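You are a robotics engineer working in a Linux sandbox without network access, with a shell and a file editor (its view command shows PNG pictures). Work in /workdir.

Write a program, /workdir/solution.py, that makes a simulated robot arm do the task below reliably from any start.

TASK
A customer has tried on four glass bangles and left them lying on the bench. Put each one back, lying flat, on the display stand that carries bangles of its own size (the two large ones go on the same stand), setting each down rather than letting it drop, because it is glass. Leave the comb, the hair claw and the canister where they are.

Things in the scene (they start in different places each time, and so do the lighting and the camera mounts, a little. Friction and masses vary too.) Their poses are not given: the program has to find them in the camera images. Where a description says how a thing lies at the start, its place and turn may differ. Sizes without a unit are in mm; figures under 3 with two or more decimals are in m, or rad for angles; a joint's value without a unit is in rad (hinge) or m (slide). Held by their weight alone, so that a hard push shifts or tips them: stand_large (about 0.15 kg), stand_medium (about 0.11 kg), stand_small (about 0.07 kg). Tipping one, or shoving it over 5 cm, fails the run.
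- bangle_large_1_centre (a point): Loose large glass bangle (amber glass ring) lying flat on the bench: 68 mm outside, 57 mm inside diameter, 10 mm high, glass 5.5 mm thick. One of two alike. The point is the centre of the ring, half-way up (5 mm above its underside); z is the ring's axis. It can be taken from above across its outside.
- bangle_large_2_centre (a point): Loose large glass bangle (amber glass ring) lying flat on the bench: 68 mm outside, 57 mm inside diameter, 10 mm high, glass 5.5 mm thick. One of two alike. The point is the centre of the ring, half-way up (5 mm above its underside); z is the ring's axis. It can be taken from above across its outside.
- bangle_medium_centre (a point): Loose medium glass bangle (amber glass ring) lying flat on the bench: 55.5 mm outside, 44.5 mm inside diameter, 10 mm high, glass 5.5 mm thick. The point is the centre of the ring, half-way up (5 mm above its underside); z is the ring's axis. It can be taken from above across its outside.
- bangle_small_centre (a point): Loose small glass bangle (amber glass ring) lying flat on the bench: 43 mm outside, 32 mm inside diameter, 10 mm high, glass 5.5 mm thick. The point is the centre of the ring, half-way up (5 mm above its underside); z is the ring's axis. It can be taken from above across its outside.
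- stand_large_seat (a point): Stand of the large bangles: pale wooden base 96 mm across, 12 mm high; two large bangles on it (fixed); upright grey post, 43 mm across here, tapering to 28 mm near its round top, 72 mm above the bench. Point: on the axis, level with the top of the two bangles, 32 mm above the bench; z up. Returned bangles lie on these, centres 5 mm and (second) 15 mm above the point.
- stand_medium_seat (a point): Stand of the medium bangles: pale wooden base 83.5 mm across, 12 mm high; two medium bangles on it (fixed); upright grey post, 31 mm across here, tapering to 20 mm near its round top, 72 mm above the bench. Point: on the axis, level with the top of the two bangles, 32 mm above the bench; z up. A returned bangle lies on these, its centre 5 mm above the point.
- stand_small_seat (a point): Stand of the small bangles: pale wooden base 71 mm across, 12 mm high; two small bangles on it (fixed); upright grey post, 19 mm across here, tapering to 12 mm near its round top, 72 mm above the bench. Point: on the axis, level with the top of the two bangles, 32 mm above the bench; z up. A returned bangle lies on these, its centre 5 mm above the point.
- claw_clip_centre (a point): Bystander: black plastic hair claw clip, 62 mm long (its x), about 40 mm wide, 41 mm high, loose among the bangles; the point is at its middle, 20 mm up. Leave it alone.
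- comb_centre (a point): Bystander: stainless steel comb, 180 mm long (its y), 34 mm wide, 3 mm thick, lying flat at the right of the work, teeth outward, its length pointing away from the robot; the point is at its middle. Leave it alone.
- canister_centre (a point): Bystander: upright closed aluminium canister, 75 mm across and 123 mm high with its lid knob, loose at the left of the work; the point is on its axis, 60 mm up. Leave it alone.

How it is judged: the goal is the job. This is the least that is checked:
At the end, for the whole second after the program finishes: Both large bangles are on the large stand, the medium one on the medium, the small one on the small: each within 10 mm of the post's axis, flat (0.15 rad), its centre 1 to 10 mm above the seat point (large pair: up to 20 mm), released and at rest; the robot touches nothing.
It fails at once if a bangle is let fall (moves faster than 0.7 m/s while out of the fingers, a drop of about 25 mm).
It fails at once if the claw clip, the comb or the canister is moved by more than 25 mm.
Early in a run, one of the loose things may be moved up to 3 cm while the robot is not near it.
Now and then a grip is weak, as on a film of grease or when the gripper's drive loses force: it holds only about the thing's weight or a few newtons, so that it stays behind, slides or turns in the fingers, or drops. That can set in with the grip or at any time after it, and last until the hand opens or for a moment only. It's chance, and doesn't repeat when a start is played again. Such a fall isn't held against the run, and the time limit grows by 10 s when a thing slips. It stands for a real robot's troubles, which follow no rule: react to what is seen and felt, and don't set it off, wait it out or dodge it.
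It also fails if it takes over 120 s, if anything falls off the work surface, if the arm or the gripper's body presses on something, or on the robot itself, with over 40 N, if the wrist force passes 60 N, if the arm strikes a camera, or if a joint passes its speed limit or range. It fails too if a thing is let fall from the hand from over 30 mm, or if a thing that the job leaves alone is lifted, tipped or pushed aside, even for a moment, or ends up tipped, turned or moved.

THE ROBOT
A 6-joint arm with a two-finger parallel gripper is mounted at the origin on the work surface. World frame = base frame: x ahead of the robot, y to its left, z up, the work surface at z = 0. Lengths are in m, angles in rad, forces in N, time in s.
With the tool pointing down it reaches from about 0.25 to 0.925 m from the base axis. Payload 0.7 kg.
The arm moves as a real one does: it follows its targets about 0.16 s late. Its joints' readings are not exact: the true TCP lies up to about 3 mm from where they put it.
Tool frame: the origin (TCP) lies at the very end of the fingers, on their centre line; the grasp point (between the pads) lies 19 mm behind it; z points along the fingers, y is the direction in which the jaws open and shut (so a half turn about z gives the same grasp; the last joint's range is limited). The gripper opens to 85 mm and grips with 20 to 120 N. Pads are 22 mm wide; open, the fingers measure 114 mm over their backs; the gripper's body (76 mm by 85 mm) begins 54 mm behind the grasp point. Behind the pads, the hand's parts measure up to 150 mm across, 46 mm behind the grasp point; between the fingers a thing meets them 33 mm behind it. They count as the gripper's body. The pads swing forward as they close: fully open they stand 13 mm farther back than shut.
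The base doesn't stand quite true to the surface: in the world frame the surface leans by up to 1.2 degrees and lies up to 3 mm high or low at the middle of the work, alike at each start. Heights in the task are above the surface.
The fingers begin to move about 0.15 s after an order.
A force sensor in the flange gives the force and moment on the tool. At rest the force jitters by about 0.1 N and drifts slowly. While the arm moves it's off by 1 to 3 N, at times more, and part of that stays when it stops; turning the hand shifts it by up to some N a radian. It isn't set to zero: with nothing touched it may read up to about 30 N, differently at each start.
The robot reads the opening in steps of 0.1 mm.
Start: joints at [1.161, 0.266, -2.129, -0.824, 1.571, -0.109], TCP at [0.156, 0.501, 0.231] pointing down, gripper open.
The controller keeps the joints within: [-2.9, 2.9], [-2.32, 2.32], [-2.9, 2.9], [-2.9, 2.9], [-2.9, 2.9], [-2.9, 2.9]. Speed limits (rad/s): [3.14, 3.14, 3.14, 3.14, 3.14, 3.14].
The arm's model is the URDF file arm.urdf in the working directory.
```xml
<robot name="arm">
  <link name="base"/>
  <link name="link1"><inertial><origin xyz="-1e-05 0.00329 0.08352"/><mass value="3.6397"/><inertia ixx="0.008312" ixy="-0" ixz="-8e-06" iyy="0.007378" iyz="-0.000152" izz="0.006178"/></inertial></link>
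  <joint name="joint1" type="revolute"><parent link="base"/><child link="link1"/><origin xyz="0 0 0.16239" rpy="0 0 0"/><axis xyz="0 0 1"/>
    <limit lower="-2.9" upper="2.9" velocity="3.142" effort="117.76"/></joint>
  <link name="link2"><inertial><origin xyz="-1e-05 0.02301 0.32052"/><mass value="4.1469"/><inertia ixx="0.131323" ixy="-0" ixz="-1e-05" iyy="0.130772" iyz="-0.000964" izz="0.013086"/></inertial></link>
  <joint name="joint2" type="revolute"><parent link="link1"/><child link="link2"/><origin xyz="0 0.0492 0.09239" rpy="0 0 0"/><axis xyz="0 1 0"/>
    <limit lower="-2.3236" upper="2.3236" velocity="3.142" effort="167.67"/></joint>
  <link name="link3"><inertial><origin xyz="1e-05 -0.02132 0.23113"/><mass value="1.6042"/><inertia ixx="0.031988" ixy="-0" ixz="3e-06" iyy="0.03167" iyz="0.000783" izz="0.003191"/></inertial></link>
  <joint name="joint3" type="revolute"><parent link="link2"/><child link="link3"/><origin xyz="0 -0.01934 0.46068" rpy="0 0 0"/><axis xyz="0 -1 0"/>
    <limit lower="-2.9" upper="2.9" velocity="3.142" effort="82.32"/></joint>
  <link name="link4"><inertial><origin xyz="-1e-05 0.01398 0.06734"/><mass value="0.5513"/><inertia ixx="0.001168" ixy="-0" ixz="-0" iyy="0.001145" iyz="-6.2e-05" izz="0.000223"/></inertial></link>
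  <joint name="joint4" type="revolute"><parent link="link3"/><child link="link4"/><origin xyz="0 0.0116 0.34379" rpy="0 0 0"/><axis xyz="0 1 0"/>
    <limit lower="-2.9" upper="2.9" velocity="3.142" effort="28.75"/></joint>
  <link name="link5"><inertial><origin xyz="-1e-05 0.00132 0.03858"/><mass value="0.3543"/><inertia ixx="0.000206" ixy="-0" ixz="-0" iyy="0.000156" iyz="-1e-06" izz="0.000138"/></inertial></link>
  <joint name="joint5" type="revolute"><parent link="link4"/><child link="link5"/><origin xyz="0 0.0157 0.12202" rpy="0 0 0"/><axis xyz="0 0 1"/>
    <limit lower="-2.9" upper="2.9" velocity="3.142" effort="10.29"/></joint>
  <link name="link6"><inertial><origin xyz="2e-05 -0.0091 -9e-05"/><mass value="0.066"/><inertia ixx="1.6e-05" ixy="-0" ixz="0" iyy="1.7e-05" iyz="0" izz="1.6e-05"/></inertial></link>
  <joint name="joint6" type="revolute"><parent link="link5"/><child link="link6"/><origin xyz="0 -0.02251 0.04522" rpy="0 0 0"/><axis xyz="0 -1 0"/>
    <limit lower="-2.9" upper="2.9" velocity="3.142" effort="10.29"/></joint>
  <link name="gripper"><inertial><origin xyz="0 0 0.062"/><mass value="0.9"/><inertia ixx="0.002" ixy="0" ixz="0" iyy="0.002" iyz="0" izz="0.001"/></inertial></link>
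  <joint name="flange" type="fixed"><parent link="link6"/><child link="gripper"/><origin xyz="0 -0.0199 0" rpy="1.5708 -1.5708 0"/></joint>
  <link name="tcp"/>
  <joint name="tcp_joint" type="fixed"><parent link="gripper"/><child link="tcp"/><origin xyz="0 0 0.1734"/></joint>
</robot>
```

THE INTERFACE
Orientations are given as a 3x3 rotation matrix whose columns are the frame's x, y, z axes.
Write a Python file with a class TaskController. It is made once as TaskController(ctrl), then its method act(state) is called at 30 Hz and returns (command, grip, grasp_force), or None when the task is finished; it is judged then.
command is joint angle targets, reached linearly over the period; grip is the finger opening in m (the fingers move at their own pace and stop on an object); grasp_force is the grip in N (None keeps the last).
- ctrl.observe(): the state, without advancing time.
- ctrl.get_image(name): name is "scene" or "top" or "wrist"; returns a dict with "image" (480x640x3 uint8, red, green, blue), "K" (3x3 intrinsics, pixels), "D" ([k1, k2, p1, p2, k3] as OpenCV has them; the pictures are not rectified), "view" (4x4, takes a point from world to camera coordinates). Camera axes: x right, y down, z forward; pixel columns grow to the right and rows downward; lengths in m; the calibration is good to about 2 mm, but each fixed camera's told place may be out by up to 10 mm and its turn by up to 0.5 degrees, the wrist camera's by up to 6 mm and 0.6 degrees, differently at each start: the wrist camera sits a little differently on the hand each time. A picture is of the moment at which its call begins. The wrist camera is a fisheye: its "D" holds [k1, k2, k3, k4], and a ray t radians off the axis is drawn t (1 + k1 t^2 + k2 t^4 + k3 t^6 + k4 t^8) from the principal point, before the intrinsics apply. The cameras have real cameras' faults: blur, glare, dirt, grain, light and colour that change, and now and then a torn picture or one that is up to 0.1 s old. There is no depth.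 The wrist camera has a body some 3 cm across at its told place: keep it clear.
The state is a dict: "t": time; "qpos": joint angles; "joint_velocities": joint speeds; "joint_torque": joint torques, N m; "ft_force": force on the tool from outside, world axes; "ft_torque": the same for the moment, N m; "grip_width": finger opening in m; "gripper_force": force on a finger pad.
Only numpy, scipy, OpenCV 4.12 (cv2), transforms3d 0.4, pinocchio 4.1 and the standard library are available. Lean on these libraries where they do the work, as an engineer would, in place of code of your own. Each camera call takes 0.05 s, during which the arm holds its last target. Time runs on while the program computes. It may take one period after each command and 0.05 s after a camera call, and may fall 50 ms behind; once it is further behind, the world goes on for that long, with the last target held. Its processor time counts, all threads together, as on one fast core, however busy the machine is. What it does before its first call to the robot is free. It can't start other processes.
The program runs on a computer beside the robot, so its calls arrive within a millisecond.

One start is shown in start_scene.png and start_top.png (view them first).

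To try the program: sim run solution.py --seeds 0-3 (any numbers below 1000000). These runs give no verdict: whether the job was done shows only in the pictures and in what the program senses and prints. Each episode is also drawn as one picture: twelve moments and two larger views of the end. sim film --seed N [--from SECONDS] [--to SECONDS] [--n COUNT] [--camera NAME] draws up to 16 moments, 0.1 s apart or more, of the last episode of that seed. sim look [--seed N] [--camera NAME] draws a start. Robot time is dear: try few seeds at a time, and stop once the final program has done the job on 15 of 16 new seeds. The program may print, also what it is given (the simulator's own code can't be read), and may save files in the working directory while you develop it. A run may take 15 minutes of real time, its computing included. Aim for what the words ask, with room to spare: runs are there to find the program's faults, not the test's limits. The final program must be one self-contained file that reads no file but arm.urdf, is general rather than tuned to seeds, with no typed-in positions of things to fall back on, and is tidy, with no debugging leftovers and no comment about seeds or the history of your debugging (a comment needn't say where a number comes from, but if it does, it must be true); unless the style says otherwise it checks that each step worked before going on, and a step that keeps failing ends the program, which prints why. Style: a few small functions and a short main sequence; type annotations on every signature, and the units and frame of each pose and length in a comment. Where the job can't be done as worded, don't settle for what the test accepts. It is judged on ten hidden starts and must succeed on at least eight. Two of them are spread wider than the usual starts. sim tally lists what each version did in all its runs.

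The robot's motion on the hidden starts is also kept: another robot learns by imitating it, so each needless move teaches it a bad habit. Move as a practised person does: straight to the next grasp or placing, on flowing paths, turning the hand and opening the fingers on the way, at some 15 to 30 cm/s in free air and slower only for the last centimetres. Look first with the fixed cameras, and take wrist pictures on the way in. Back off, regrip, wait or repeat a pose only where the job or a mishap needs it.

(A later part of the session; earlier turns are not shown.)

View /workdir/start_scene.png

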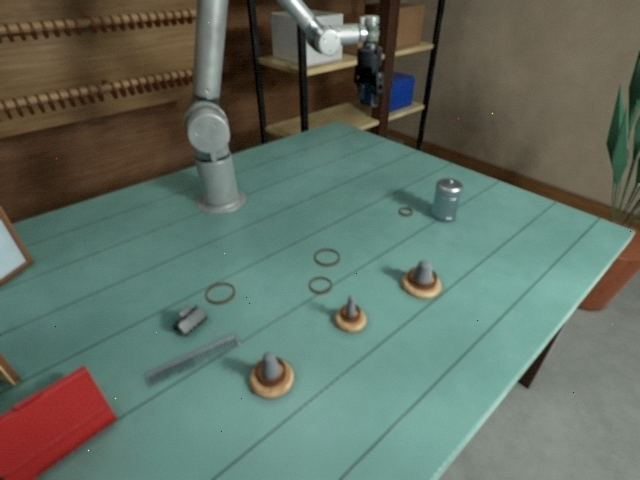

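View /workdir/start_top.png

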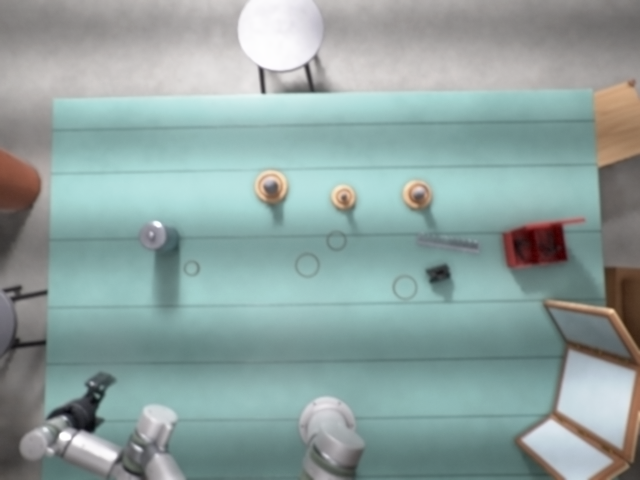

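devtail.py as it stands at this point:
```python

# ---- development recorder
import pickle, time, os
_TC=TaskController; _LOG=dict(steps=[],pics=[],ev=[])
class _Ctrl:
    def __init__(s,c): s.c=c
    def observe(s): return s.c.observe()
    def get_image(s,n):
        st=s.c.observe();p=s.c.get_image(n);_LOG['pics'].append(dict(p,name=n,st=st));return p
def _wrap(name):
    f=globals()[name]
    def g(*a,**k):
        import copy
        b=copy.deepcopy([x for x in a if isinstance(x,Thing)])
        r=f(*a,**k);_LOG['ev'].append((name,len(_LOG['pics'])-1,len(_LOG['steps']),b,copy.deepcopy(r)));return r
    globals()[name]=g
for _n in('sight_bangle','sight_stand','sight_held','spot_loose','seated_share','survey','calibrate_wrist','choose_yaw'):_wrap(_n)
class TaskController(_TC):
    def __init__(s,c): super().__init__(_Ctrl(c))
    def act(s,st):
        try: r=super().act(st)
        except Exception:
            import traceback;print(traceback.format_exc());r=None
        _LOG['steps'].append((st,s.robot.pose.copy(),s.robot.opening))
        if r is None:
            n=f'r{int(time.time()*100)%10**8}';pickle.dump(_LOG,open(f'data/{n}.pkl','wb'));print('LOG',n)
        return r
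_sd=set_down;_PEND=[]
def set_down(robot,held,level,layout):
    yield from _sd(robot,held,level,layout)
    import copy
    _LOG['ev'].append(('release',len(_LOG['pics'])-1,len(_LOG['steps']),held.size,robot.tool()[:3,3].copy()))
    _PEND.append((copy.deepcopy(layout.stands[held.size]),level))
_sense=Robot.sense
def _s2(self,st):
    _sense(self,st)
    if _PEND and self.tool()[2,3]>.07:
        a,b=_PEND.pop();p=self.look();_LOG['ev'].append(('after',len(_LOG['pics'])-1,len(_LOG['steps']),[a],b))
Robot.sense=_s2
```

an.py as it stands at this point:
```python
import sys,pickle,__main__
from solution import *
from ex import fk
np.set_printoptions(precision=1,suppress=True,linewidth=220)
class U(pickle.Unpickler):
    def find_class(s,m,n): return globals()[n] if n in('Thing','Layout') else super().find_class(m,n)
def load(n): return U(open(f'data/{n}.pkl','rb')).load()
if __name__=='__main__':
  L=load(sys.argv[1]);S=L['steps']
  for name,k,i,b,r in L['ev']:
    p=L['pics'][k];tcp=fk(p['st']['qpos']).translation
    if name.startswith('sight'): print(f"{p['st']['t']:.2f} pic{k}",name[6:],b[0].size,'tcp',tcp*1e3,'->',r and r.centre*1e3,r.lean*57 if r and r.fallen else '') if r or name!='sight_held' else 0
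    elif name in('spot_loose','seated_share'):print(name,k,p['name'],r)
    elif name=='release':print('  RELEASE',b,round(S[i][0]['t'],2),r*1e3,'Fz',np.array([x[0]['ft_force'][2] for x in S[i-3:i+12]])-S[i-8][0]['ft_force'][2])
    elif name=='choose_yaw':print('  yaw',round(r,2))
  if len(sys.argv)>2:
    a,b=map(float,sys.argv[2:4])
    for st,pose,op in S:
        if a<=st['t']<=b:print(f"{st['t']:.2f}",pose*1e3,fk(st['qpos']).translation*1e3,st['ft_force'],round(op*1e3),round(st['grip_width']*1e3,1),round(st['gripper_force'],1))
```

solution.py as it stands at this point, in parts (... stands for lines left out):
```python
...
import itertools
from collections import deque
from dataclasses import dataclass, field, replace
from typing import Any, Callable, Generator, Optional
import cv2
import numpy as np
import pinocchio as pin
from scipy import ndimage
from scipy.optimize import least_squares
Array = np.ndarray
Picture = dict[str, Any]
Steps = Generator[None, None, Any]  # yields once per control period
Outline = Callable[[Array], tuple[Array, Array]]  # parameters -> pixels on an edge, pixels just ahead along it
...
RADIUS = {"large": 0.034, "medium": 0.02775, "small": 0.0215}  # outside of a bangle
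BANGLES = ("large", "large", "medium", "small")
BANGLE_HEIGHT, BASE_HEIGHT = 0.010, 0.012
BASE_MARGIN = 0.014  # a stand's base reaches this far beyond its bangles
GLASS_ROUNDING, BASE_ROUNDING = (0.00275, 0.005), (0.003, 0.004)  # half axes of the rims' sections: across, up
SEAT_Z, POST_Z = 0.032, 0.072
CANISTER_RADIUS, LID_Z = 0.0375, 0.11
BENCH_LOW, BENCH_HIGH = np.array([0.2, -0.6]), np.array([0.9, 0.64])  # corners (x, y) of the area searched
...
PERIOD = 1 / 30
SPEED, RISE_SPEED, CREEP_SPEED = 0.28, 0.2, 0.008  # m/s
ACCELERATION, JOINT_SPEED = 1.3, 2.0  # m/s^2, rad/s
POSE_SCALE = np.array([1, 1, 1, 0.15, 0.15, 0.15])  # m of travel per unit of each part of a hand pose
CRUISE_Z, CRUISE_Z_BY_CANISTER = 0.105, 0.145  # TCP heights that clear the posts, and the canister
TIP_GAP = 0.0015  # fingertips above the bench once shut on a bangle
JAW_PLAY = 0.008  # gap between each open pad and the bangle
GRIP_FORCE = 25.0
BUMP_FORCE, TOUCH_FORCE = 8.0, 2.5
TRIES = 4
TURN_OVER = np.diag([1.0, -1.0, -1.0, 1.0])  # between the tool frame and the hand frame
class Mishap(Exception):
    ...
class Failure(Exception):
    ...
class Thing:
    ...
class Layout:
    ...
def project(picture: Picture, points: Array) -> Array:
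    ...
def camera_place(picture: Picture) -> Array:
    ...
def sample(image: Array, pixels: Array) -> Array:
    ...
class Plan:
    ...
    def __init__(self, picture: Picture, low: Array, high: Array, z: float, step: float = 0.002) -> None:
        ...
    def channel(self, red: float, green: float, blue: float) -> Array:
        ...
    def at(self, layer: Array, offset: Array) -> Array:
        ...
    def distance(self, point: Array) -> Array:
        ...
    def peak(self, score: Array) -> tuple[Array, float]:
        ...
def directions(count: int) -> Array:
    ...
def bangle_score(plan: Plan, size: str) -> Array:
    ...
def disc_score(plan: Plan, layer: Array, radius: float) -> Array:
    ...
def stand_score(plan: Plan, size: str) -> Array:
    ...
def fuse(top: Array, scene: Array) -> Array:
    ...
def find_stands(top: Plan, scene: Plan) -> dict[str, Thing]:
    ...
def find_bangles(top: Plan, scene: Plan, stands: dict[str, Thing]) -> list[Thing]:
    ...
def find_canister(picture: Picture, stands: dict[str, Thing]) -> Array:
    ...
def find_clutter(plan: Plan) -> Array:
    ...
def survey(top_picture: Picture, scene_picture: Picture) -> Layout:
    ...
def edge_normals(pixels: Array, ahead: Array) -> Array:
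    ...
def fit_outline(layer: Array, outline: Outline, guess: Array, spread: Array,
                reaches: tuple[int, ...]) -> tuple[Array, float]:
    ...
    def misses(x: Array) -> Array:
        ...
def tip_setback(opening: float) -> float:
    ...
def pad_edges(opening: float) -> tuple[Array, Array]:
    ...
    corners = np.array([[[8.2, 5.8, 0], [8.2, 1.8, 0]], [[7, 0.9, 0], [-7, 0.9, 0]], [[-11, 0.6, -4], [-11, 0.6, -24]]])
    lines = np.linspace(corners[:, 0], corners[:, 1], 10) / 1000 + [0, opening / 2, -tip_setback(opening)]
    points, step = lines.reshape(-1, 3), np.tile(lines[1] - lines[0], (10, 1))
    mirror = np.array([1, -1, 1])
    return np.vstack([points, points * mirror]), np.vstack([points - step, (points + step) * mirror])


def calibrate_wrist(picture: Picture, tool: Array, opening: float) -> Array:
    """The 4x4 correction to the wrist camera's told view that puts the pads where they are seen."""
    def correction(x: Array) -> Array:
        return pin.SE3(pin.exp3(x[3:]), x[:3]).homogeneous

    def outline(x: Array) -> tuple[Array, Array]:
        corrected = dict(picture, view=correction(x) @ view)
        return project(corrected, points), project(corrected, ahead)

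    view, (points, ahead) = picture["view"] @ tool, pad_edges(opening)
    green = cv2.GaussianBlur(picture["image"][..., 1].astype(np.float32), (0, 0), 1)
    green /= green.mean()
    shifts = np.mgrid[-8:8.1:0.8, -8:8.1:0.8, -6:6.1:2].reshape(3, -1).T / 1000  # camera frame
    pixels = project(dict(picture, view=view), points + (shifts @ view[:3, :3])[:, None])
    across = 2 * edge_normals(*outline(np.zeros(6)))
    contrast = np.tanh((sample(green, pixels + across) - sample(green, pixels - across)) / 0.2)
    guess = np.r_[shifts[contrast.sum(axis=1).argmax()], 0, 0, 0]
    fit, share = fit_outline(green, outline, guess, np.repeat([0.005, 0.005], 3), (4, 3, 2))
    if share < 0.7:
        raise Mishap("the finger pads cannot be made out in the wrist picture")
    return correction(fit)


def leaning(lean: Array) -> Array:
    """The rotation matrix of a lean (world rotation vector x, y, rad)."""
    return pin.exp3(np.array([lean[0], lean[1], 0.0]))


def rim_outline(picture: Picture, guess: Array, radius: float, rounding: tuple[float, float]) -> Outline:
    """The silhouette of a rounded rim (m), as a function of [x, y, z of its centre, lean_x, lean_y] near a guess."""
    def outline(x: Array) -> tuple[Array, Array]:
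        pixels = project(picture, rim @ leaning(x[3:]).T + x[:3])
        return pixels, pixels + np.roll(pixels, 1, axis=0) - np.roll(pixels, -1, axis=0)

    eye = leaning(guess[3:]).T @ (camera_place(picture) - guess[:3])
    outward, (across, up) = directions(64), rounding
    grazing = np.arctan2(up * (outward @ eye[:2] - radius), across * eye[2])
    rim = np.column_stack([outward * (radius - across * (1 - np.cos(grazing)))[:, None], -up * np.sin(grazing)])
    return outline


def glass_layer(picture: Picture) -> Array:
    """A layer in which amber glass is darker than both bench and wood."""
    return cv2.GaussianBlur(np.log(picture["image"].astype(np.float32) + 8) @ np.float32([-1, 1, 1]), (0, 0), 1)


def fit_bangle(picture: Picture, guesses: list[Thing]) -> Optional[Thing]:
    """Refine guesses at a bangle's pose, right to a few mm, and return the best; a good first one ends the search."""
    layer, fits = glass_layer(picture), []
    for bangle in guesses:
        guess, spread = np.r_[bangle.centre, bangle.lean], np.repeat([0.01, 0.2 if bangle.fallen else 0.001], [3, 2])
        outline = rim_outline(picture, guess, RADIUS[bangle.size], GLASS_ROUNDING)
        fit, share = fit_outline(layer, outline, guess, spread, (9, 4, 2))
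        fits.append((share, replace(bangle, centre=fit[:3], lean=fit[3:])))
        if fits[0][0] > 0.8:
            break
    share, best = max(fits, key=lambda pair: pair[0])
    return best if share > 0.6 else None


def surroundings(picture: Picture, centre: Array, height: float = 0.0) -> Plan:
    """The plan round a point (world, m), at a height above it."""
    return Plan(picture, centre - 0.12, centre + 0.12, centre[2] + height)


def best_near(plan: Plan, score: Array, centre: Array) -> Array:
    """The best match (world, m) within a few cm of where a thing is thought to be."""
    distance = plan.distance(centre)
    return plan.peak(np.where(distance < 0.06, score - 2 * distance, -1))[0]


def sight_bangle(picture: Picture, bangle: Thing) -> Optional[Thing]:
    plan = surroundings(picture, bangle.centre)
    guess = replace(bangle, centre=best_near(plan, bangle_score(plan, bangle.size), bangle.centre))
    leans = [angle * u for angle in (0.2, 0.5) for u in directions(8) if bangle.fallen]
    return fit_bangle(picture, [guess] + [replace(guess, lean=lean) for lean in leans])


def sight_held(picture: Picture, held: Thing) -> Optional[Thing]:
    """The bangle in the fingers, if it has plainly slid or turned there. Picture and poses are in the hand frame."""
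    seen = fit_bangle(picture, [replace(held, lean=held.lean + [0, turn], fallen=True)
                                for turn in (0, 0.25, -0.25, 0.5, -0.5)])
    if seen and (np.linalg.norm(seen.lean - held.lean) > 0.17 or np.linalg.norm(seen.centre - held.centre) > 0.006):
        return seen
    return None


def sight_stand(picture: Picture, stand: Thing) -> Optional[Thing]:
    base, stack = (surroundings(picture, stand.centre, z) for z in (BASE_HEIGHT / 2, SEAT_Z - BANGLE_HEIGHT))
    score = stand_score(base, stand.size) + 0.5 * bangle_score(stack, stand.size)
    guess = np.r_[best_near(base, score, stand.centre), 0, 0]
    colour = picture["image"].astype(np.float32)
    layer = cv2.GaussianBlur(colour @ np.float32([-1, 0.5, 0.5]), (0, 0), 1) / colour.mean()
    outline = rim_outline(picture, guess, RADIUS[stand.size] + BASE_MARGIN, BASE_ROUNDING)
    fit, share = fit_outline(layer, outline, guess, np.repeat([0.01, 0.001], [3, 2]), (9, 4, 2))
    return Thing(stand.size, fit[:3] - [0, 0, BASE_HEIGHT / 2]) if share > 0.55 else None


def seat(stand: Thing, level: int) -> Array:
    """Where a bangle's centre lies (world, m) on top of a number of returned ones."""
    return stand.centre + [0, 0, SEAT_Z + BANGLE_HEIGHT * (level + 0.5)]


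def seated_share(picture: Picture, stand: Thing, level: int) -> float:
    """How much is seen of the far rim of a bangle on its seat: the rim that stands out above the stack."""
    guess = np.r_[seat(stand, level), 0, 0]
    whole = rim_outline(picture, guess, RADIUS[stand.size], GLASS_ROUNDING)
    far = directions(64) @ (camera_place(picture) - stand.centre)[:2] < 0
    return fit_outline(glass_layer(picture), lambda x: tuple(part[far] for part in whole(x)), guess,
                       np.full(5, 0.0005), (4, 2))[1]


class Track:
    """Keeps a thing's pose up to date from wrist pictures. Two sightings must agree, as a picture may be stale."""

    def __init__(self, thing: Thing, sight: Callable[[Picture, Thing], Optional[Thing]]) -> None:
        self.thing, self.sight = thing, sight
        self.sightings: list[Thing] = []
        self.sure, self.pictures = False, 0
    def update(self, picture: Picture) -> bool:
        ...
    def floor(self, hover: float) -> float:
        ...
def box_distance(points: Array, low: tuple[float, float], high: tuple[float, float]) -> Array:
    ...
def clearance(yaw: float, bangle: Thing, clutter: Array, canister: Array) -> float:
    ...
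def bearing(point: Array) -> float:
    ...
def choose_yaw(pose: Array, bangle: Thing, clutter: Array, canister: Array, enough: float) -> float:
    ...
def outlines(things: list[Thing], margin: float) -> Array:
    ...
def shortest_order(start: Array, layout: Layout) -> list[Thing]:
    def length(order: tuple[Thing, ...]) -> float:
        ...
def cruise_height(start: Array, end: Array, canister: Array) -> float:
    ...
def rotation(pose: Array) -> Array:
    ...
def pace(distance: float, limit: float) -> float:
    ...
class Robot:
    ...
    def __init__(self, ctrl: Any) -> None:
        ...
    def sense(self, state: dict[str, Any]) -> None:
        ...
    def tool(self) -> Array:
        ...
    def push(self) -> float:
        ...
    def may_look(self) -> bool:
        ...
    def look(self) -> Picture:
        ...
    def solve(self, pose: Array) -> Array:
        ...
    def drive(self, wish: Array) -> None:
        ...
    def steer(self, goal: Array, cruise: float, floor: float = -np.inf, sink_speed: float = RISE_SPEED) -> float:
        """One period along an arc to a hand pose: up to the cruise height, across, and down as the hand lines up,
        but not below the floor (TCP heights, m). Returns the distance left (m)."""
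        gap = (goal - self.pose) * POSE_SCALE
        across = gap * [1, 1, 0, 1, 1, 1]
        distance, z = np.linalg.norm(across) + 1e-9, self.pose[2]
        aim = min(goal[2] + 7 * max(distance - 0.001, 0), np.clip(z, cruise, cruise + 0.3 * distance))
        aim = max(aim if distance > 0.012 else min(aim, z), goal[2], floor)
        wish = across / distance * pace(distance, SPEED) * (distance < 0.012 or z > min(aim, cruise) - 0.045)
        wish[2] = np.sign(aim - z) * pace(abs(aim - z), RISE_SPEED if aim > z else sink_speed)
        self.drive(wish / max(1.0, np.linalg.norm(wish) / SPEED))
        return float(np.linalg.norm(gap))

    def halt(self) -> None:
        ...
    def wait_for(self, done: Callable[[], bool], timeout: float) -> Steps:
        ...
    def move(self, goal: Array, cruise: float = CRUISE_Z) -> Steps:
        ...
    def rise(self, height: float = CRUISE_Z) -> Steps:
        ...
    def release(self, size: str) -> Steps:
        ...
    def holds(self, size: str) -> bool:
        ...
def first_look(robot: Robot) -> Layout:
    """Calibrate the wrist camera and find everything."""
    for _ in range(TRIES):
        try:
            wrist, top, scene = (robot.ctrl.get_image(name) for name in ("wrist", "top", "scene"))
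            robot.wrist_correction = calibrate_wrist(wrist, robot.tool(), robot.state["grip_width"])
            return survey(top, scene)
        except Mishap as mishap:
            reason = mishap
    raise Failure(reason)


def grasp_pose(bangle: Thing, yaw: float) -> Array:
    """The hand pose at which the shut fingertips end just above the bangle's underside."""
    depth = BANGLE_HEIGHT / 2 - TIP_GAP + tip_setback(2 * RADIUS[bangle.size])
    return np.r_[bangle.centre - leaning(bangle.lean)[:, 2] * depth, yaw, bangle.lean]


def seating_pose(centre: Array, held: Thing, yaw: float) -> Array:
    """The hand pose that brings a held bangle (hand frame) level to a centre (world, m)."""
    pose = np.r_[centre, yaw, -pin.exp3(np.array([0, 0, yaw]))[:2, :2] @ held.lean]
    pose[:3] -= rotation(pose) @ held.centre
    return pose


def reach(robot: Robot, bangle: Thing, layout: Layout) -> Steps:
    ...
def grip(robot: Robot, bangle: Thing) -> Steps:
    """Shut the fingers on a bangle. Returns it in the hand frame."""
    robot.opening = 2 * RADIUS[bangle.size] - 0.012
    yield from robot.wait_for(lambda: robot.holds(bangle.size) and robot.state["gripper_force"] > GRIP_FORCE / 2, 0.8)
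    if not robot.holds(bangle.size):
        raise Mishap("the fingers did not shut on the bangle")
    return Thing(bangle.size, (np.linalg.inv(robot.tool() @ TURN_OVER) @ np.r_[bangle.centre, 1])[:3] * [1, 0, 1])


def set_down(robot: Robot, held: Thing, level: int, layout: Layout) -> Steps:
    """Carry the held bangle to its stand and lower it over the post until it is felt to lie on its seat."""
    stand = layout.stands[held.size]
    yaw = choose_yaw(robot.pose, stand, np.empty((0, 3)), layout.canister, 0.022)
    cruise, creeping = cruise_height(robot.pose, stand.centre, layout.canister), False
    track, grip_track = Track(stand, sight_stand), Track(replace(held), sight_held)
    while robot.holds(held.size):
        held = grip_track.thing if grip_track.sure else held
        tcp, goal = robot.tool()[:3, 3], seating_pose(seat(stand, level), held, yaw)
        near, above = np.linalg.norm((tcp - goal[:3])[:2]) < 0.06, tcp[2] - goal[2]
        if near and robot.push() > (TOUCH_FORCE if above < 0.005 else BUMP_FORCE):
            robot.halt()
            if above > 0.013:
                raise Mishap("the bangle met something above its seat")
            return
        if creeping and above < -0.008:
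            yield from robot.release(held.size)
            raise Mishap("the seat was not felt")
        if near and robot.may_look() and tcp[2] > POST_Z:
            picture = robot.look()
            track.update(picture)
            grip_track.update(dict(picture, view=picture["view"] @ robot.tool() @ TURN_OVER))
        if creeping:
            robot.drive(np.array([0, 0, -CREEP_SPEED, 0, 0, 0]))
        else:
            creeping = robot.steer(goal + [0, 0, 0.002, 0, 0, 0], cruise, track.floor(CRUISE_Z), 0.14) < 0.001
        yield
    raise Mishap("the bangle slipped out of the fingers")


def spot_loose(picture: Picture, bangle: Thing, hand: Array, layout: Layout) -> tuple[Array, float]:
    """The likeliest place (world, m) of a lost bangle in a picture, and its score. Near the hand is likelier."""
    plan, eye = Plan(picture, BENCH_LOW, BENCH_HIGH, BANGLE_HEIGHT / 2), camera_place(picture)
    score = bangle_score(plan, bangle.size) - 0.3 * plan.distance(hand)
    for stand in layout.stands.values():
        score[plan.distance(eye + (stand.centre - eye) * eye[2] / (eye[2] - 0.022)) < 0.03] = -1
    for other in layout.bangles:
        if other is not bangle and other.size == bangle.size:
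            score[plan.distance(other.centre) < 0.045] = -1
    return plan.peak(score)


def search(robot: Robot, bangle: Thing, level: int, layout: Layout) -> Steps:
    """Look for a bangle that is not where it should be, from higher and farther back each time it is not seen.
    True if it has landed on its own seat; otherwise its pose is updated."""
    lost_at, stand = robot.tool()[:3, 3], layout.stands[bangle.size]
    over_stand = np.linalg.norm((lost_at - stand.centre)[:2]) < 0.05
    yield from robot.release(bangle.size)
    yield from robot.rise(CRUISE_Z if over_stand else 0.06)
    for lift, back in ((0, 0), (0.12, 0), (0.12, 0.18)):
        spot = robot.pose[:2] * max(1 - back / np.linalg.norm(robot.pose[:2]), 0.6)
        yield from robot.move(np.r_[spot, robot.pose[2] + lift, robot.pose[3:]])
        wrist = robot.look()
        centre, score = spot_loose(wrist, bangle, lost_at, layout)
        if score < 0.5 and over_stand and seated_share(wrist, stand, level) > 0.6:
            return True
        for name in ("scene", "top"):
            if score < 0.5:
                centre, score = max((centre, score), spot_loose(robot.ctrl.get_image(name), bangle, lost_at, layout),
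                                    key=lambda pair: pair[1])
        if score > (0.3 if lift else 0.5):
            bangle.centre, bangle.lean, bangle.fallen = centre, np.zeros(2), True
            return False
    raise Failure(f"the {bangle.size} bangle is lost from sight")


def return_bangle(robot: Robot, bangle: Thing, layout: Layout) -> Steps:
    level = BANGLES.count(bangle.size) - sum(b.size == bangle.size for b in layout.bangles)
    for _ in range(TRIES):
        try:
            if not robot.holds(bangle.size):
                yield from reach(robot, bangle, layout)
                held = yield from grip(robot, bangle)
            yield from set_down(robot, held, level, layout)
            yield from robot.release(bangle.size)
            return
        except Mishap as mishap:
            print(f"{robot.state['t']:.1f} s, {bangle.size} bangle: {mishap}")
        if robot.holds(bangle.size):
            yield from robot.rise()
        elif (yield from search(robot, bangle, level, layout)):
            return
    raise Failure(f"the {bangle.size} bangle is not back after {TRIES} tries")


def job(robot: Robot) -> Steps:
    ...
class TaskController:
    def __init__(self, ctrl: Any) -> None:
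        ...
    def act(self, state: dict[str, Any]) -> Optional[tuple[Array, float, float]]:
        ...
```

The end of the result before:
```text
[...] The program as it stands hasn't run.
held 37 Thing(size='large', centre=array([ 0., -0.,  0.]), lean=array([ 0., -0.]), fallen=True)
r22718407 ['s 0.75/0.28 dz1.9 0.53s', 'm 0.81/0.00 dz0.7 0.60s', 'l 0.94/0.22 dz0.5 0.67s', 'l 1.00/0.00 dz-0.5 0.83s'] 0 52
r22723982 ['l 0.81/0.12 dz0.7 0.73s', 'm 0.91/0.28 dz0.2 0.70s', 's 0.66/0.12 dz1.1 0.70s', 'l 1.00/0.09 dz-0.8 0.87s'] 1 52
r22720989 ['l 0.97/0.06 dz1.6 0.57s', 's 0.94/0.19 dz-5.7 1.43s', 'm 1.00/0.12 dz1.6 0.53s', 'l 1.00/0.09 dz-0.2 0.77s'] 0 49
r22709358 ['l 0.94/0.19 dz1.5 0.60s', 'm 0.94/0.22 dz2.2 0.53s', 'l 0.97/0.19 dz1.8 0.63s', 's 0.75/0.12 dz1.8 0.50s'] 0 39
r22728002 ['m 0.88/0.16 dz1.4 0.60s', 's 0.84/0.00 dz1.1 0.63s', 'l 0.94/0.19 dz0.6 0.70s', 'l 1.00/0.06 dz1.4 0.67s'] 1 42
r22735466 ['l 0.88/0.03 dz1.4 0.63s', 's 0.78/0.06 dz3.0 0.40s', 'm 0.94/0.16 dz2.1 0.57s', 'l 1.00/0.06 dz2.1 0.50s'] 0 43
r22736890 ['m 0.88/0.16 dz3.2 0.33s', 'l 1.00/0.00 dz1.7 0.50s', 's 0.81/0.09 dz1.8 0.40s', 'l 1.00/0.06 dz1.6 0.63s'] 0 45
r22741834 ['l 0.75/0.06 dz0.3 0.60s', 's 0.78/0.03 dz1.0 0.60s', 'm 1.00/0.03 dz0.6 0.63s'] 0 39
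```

```bash
cd /workdir; python3 an.py r22720989 | grep RELEASE; python3 an.py r22718407 | grep held;  python3 - <<'E'
from an import *
L=load('r22720989');S=L['steps']
i=[e[2] for e in L['ev'] if e[0]=='release'][1]
for st,pose,op in S[i-50:i+8:2]:print(f"{st['t']:.2f}",pose[:3]*1e3,fk(st['qpos']).translation*1e3,st['ft_force'],round(op*1e3),round(st['grip_width']*1e3,1),round(st['gripper_force'],1))
k=[e[1] for e in L['ev'] if e[0]=='after'][1]
M=load('r22718407')
cv2.imwrite('o.png',np.hstack([L['pics'][k-1]['image'],L['pics'][k]['image'],M['pics'][37]['image']])[...,::-1])
E
```

View /workdir/o.png

```text
  RELEASE large 6.79 [564.3 155.1  27.4] Fz [ 0.1  0.2 -0.1  3.1  4.5  5.8  5.5  5.2 -0.3  0.9 -0.4 -0.2  0.8  0.6 -0.7]
  RELEASE small 13.78 [ 643.8 -264.2   26.1] Fz [-2.6 -0.6  0.3  4.1  4.6  4.7  4.2  4.6 -3.1 -2.3 -2.8 -2.3 -2.4 -2.5 -2.7]
  RELEASE medium 20.18 [645.7   2.8  30.1] Fz [-0.   0.  -0.2  3.3  4.   4.2  4.4  4.4 -0.2  0.9 -0.6 -0.   0.5 -0.2 -0.3]
  RELEASE large 29.32 [565.9 154.8  36.8] Fz [ 1.3  2.   2.4  3.4  4.2  4.9  5.1  5.2  1.1  0.7  0.3  0.8  1.   0.5 -0.7]
19.92 pic37 held large tcp [699.7 -72.3 105.5] -> [ 7.3 -1.4 13.2] [ 1.6 -1.3]
12.11 [ 643.5 -264.1   44.9] [ 644.7 -264.7   60.7] [  6.9 -15.2  -2.8] 31 42.7 3.6
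12.18 [ 643.5 -264.1   40.6] [ 644.2 -264.5   54.7] [  6.4 -15.6  -2.6] 31 42.7 3.6
12.24 [ 643.6 -264.1   37.8] [ 644.1 -264.4   49.2] [  6.1 -15.5  -2.2] 31 42.7 3.6
12.31 [ 643.6 -264.1   36.2] [ 643.9 -264.3   44.2] [  6.  -14.9  -3.1] 31 42.7 3.6
12.38 [ 643.6 -264.1   35.4] [ 643.7 -264.2   40.3] [  6.3 -15.4  -3. ] 31 42.7 3.6
12.44 [ 643.6 -264.1   34.8] [ 643.6 -264.1   37.7] [  6.2 -15.3  -3.1] 31 42.7 3.6
12.51 [ 643.6 -264.1   34.3] [ 643.6 -264.2   36.3] [  5.6 -15.3  -3. ] 31 42.7 3.6
12.57 [ 643.6 -264.1   33.8] [ 643.7 -264.2   35.5] [  5.4 -15.3  -2.8] 31 42.7 3.6
12.64 [ 643.6 -264.1   33.2] [ 643.7 -264.2   35. ] [  6.  -15.6  -2.7] 31 42.7 3.6
12.71 [ 643.6 -264.1   32.7] [ 643.8 -264.2   34.5] [  5.4 -15.4  -3. ] 31 42.7 3.6
12.78 [ 643.6 -264.1   32.2] [ 643.7 -264.2   33.9] [  5.9 -15.5  -2.3] 31 42.7 3.6
12.84 [ 643.6 -264.1   31.6] [ 643.7 -264.2   33.4] [  5.6 -15.1  -2.3] 31 42.8 3.7
12.91 [ 643.6 -264.1   31.1] [ 643.8 -264.2   32.9] [  6.2 -15.3  -2.7] 31 42.8 3.6
12.97 [ 643.6 -264.1   30.6] [ 643.7 -264.2   32.3] [  6.1 -15.4  -2.3] 31 42.8 3.6
13.04 [ 643.6 -264.1   30. ] [ 643.7 -264.2   31.7] [  5.8 -15.2  -2.4] 31 42.8 3.6
13.11 [ 643.6 -264.1   29.5] [ 643.6 -264.2   31.1] [  5.7 -15.5  -2.6] 31 42.8 3.6
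13.18 [ 643.6 -264.1   29. ] [ 643.6 -264.2   30.5] [  6.  -15.8  -2.6] 31 42.8 3.6
13.24 [ 643.6 -264.1   28.4] [ 643.6 -264.1   29.9] [  6.  -15.4  -2.4] 31 42.8 3.6
13.31 [ 643.6 -264.1   27.9] [ 643.6 -264.1   29.3] [  6.2 -15.7  -2.6] 31 42.8 3.6
13.38 [ 643.6 -264.1   27.4] [ 643.5 -264.1   28.8] [  6.1 -15.3  -2.5] 31 42.8 3.6
13.44 [ 643.6 -264.1   26.8] [ 643.6 -264.1   28.3] [  6.  -15.7  -1.1] 31 42.9 3.9
13.51 [ 643.6 -264.1   26.3] [ 643.8 -264.3   28.1] [  5.8 -15.5   0. ] 31 42.9 3.9
13.57 [ 643.6 -264.1   25.8] [ 643.8 -264.2   27.7] [  6.3 -14.8  -1.8] 31 42.9 2.2
13.64 [ 643.6 -264.1   25.2] [ 643.5 -264.1   26.7] [  6.  -15.4  -2.7] 31 42.9 2.5
13.71 [ 643.6 -264.1   24.7] [ 643.5 -264.1   26.2] [  6.7 -15.9  -0.5] 31 42.0 25.3
13.78 [ 643.6 -264.1   26.1] [ 643.8 -264.2   26.1] [  4.9 -14.7   4.1] 59 42.0 26.1
13.84 [ 643.6 -264.1   26.1] [ 644.  -264.3   26.1] [  5.  -14.6   4.7] 59 42.0 26.2
13.91 [ 643.6 -264.1   26.1] [ 643.9 -264.3   26.1] [  4.7 -14.5   4.7] 59 42.0 26.1
13.97 [ 643.6 -264.1   26.1] [ 643.8 -264.3   25.9] [  6.2 -15.4  -2.3] 59 47.9 0.0
```

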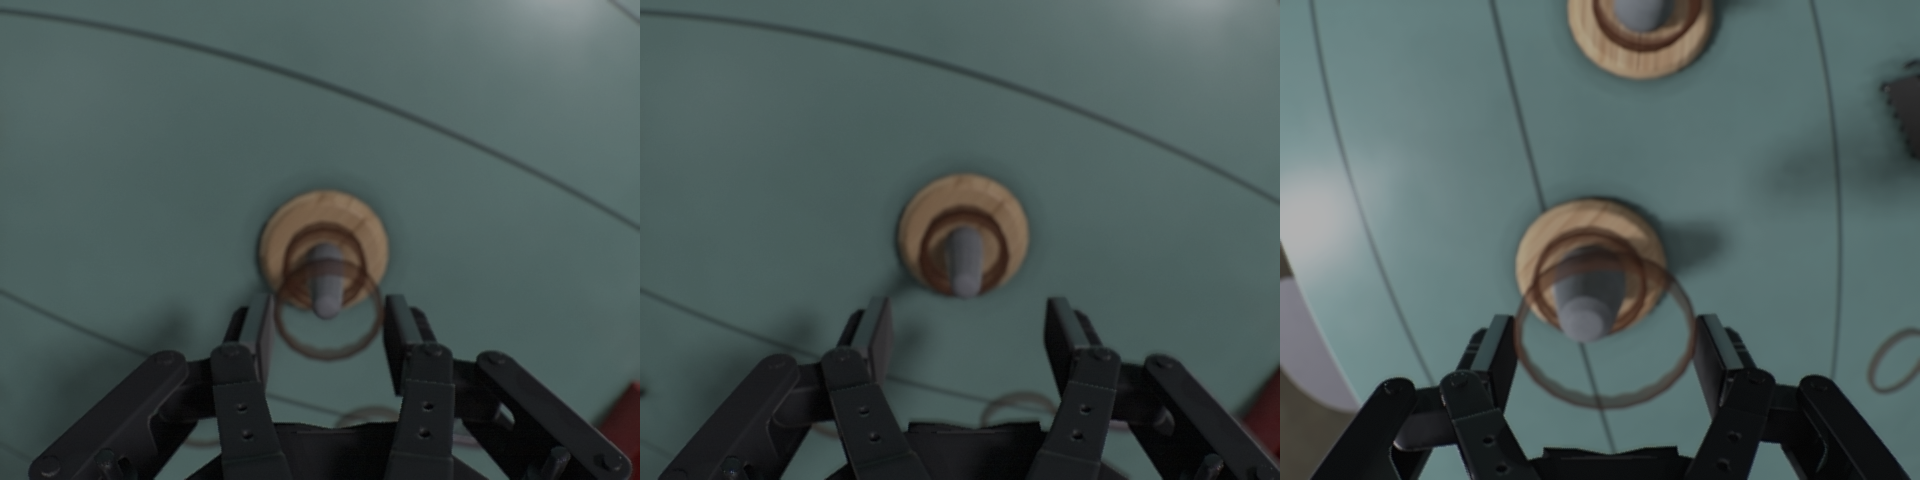

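```bash
cd /workdir; python3 - <<'E'
s=open('solution.py').read()
def rep(a,b):
    global s
    assert s.count(a)==1,a
    s=s.replace(a,b)
def span(a,b,new):
    global s
    i=s.index(a);j=s.index(b,i) if b else len(s);s=s[:i]+new+s[j:]
rep("def rim_outline(",'''def lean_of(axis: Array) -> Array:
    """The lean that turns straight up into a unit vector."""
    return np.array([-axis[1], axis[0]]) / np.sinc(np.arccos(min(axis[2], 1.0)) / np.pi)


def rim_outline(''')
span("def fit_bangle","def surroundings",'''def fit_bangle(picture: Picture, layer: Array, bangle: Thing, may_lean: bool) -> tuple[float, Thing]:
    """Refine a guess at a bangle's pose, right to a few mm. Returns the share of its outline seen, and the pose."""
    guess, spread = np.r_[bangle.centre, bangle.lean], np.repeat([0.01, 0.2 if may_lean else 0.001], [3, 2])
    outline = rim_outline(picture, guess, RADIUS[bangle.size], GLASS_ROUNDING)
    fit, share = fit_outline(layer, outline, guess, spread, (9, 4, 2))
    return share, replace(bangle, centre=fit[:3], lean=fit[3:])


def best_fit(picture: Picture, guesses: list[Thing], may_lean: bool,
             plausible: Callable[[Thing], bool]) -> Optional[Thing]:
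    """The best plausible fit from several guesses; a good one ends the search."""
    layer, best_share, best = glass_layer(picture), 0.6, None
    for guess in guesses:
        share, bangle = fit_bangle(picture, layer, guess, may_lean)
        if share > best_share and plausible(bangle):
            best_share, best = share, bangle
        if best_share > 0.85:
            break
    return best


''')
span("def sight_bangle","def sight_stand",'''def sight_bangle(picture: Picture, bangle: Thing) -> Optional[Thing]:
    def low_enough(seen: Thing) -> bool:
        return abs(seen.centre[2] - bangle.centre[2]) < (0.02 if bangle.fallen else 0.012)

    if np.linalg.norm(bangle.lean) > 0.1:
        return best_fit(picture, [bangle], True, low_enough)
    plan = surroundings(picture, bangle.centre)
    guess = replace(bangle, centre=best_near(plan, bangle_score(plan, bangle.size), bangle.centre), lean=np.zeros(2))
    if bangle.fallen:
        guesses = [guess] + [replace(guess, lean=0.25 * u) for u in directions(8)]
        seen = best_fit(picture, guesses, True, low_enough)
        if seen and np.linalg.norm(seen.lean) > 0.12:
            return seen
    return best_fit(picture, [guess], False, low_enough)


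def sight_turned(picture: Picture, held: Thing) -> Optional[Thing]:
    """The bangle in the fingers, if it has plainly turned there. Picture and poses are in the hand frame."""
    guesses = [replace(held, lean=held.lean + [0, turn]) for turn in (0, 0.25, -0.25, 0.5, -0.5)]
    seen = best_fit(picture, guesses, True, lambda fit: np.linalg.norm(fit.centre - held.centre) < 0.005)
    return replace(held, lean=seen.lean) if seen and np.linalg.norm(seen.lean - held.lean) > 0.17 else None


''')
span("def seated_share","class Track",'''def is_seated(picture: Picture, stand: Thing, level: int) -> bool:
    """Whether a bangle lies on the seat: its far rim then stands out above the stack, perhaps a little off centre."""
    def share(centre: Array) -> float:
        guess = np.r_[centre, 0, 0]
        whole = rim_outline(picture, guess, RADIUS[stand.size], GLASS_ROUNDING)
        return fit_outline(layer, lambda x: tuple(part[far] for part in whole(x)), guess, np.full(5, 0.0005), (4, 2))[1]

    layer, to_eye = glass_layer(picture), (camera_place(picture) - stand.centre)[:2]
    far = directions(64) @ to_eye < 0
    offsets = [np.zeros(2)] + [0.004 * u for u in directions(12) if u @ to_eye < 0.3 * np.linalg.norm(to_eye)]
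    return any(share(seat(stand, level) + np.r_[offset, 0]) > 0.55 for offset in offsets)


def find_propped(picture: Picture, size: str, stand: Thing) -> Optional[Thing]:
    """A bangle that leans on a stand: tries the poses round it against the picture's thin dark lines."""
    def off_the_stack(bangle: Thing) -> bool:
        return 0.12 < np.linalg.norm(bangle.lean) < 1.45 and np.linalg.norm((bangle.centre - stand.centre)[:2]) > 0.012

    lines = np.tanh(cv2.morphologyEx(glass_layer(picture), cv2.MORPH_BLACKHAT, np.ones((17, 17), np.uint8)) / 0.2)
    for level in (-2, -1, 0):
        stack = seat(stand, level) + np.pad(directions(32), ((0, 0), (0, 1))) * (RADIUS[stand.size] - 0.002)
        cv2.polylines(lines, [np.int32(project(picture, stack))], True, 0.5, 9)
    middle = np.pad(directions(24), ((0, 0), (0, 1))) * (RADIUS[size] - 0.002)
    out, foot = np.mgrid[0.014:0.085:0.004, 0:0.04:0.012].reshape(2, -1)  # from the axis, and above the bench
    trials = []
    for u in directions(48):
        best = (-1.0, None)
        for angle, twist in itertools.product(np.arange(0.2, 1.45, 0.13), (-0.3, 0, 0.3)):
            lean = angle * (np.cos(twist) * np.array([-u[1], u[0]]) + np.sin(twist) * u)
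            height = foot + RADIUS[size] * np.sin(angle) + BANGLE_HEIGHT / 2 * np.cos(angle)
            centres = stand.centre + np.column_stack([np.outer(out, u), height])
            score = sample(lines, project(picture, centres[:, None] + middle @ leaning(lean).T)).mean(axis=1)
            if score.max() > best[0]:
                best = score.max(), Thing(size, centres[score.argmax()], lean, fallen=True)
        trials.append(best)
    trials.sort(key=lambda trial: -trial[0])
    return best_fit(picture, [bangle for _, bangle in trials[:8]], True, off_the_stack)


''')
rep("aim = max(aim if distance > 0.012 else min(aim, z), goal[2], floor)","aim = max(aim if distance > 0.012 else min(aim, z), goal[2], min(floor, z))")
span("def grasp_pose","def seating_pose",'''def grasp_pose(bangle: Thing, yaw: float) -> Array:
    """The hand pose at which the shut fingertips end just above the bangle's underside.
    The hand leans with the bangle; a steep lean is shared between taking it and setting it down."""
    depth = BANGLE_HEIGHT / 2 - TIP_GAP + tip_setback(2 * RADIUS[bangle.size])
    lean = bangle.lean * np.clip(0.3 / (np.linalg.norm(bangle.lean) + 1e-9), 0.5, 1)
    return np.r_[bangle.centre - leaning(lean)[:, 2] * depth, yaw, lean]


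''')
rep('''    return Thing(bangle.size, (np.linalg.inv(robot.tool() @ TURN_OVER) @ np.r_[bangle.centre, 1])[:3] * [1, 0, 1])
''','''    to_hand = np.linalg.inv(robot.tool() @ TURN_OVER)
    centre, axis = (to_hand @ np.r_[bangle.centre, 1])[:3], to_hand[:3, :3] @ leaning(bangle.lean)[:, 2]
    return replace(bangle, centre=centre * [1, 0, 1], lean=lean_of(axis) * [0, 1])  # the pads centre and square it
''')
rep("Track(replace(held), sight_held)","Track(replace(held), sight_turned)")
rep("cruise, creeping = cruise_height(robot.pose, stand.centre, layout.canister), False","""cruise = cruise_height(robot.pose, stand.centre, layout.canister) + RADIUS[held.size] * held.fallen
    creeping = False""")
rep('''        if creeping and above < -0.008:
            yield from robot.release(held.size)
            raise Mishap("the seat was not felt")
''','''        if creeping and above < -0.007:  # in a weak grip it slides up the pads unfelt
            return
''')
rep("def spot_loose(",'''def let_go(robot: Robot, stand: Thing, level: int) -> Steps:
    """Open the fingers and see, as the hand starts to rise, that the bangle stays on its seat."""
    yield from robot.release(stand.size)
    above = np.r_[robot.pose[:2], CRUISE_Z, robot.pose[3:]]
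    while not (robot.may_look() and is_seated(robot.look(), stand, level)):
        if robot.steer(above, CRUISE_Z) < 0.001:
            raise Mishap("the bangle is not seen on its seat")
        yield


def spot_loose(''')
span("def search(","def return_bangle",'''def find_lost(robot: Robot, bangle: Thing, lost_at: Array, layout: Layout, least_score: float) -> Optional[Thing]:
    """Where a lost bangle now lies, on the bench or against a stand, if a camera shows it."""
    wrist = robot.look()
    spots = [spot_loose(wrist, bangle, lost_at, layout)]
    if spots[0][1] < 0.8:
        for stand in layout.stands.values():
            if np.linalg.norm((stand.centre - lost_at)[:2]) < 0.14:
                propped = find_propped(wrist, bangle.size, sight_stand(wrist, stand) or stand)
                if propped:
                    return propped
        spots += [spot_loose(robot.ctrl.get_image(name), bangle, lost_at, layout) for name in ("scene", "top")]
    centre, score = max(spots, key=lambda spot: spot[1])
    return Thing(bangle.size, centre, fallen=True) if score > least_score else None


def search(robot: Robot, bangle: Thing, level: int, layout: Layout) -> Steps:
    """Look for a bangle that is not where it should be, from higher and then farther back while it is not seen.
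    True if it has landed on its own seat; otherwise its pose is updated."""
    lost_at, stand = robot.tool()[:3, 3], layout.stands[bangle.size]
    over_stand = np.linalg.norm((lost_at - stand.centre)[:2]) < 0.05
    yield from robot.release(bangle.size)
    yield from robot.rise(CRUISE_Z if over_stand else 0.06)
    here = np.r_[robot.pose[:4], 0, 0]
    back = here * np.r_[[max(0.4 / np.linalg.norm(here[:2]), 0.7)] * 2, 1, 1, 1, 1]
    lift = np.array([0, 0, 0.12, 0, 0, 0])
    for vantage, least_score in ((robot.pose, 0.5), (here + lift, 0.45), (back + lift, 0.35)):
        yield from robot.move(vantage)
        found = find_lost(robot, bangle, lost_at, layout, least_score)
        if found:
            bangle.centre, bangle.lean, bangle.fallen = found.centre, found.lean, True
            return False
        if over_stand and is_seated(robot.look(), stand, level):
            return True
    raise Failure(f"the {bangle.size} bangle is lost from sight")


''')
rep("""            yield from robot.release(bangle.size)
            return
""","""            yield from let_go(robot, layout.stands[bangle.size], level)
            return
""")
open('solution.py','w').write(s)
d=open('devtail.py').read()
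d=d.replace("'sight_held','spot_loose','seated_share'","'sight_turned','spot_loose','is_seated','find_propped'")
d=d[:d.index("    _PEND.append")]
open('devtail.py','w').write(d)
s=open('an.py').read().replace('sight_held','sight_turned').replace("'seated_share'","'is_seated','find_propped'").replace("print(name,k,p['name'],r)","print(round(p['st']['t'],2),name,k,p['name'],(r.centre*1e3,r.lean*57) if isinstance(r,Thing) else (r[0]*1e3,round(r[1],2)) if isinstance(r,tuple) else r)")
open('an.py','w').write(s)
E
cat > t6.py <<'E'
from an import *
import time
L=load('r22741834');C=[e[4] for e in L['ev'] if e[0]=='calibrate_wrist'][-1]
st=[e[4] for e in L['ev'] if e[0]=='sight_stand' and e[4] and e[4].size=='large'][-2];ims=[]
for k in(45,48,51):
    p=L['pics'][k];p=dict(p,view=C@p['view']);t=time.process_time();r=find_propped(p,'large',st);print(k,time.process_time()-t,st.centre*1e3,r and (r.centre*1e3,r.lean*57),is_seated(p,st,1))
    im=p['image'][...,::-1].copy()
    if r:
        g=np.r_[r.centre,r.lean]
        for u in rim_outline(p,g,.034,GLASS_ROUNDING)(g)[0]:cv2.circle(im,(int(u[0]),int(u[1])),1,(0,255,0),-1)
    ims.append(im)
cv2.imwrite('o.png',np.hstack(ims))
import re
for n in re.findall(r'LOG (\w+)',open('run.txt').read())[:5]:
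  L=load(n);C=[e[4] for e in L['ev'] if e[0]=='calibrate_wrist'][-1];o=[]
  for name,k,i,b,r in L['ev']:
    p=L['pics'][k];p=dict(p,view=C@p['view'])
    if name=='after':f=find_propped(p,b[0].size,b[0]);o.append((is_seated(p,b[0],r),is_seated(p,b[0],r+1),f and (f.centre-b[0].centre)*1e3,f and f.lean*57))
  print(o)
E
OMP_NUM_THREADS=1 python3 t6.py
```

View /workdir/o.png

```text
45 0.7667802159999999 [551.8 219.5   0. ] (array([541. , 195. ,  41.9]), array([ 58., -23.])) False
48 0.7498691010000003 [551.8 219.5   0. ] (array([541.1, 194.7,  40.7]), array([ 58.8, -18.9])) False
51 0.9971780259999998 [551.8 219.5   0. ] (array([529.4, 182.4,  85.1]), array([63.2, -9. ])) False
[(True, False, None, None), (True, False, None, None), (True, False, None, None), (True, False, None, None)]
[(True, False, None, None), (True, False, array([-48.6,  -4.1,  44.4]), array([  3.9, -62.3])), (True, False, None, None), (True, False, None, None)]
[(True, False, None, None), (True, False, None, None), (True, False, array([15.6, 22.6, 24.6]), array([-57.3,  34.8])), (True, False, None, None)]
[(True, False, array([ 1.9, 20.2, 60.4]), array([-49.7,  34.7])), (True, False, array([-35.3, -15.6,  -4.9]), array([ 10. , -55.5])), (True, False, None, None), (True, False, array([ 44.5, -33.7,  33.8]), array([ 5.6, 65.7]))]
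[(True, False, None, None), (True, False, None, None), (True, False, array([13.6, -2.9, 50.2]), array([-12. ,  51.4])), (True, False, None, None)]
```

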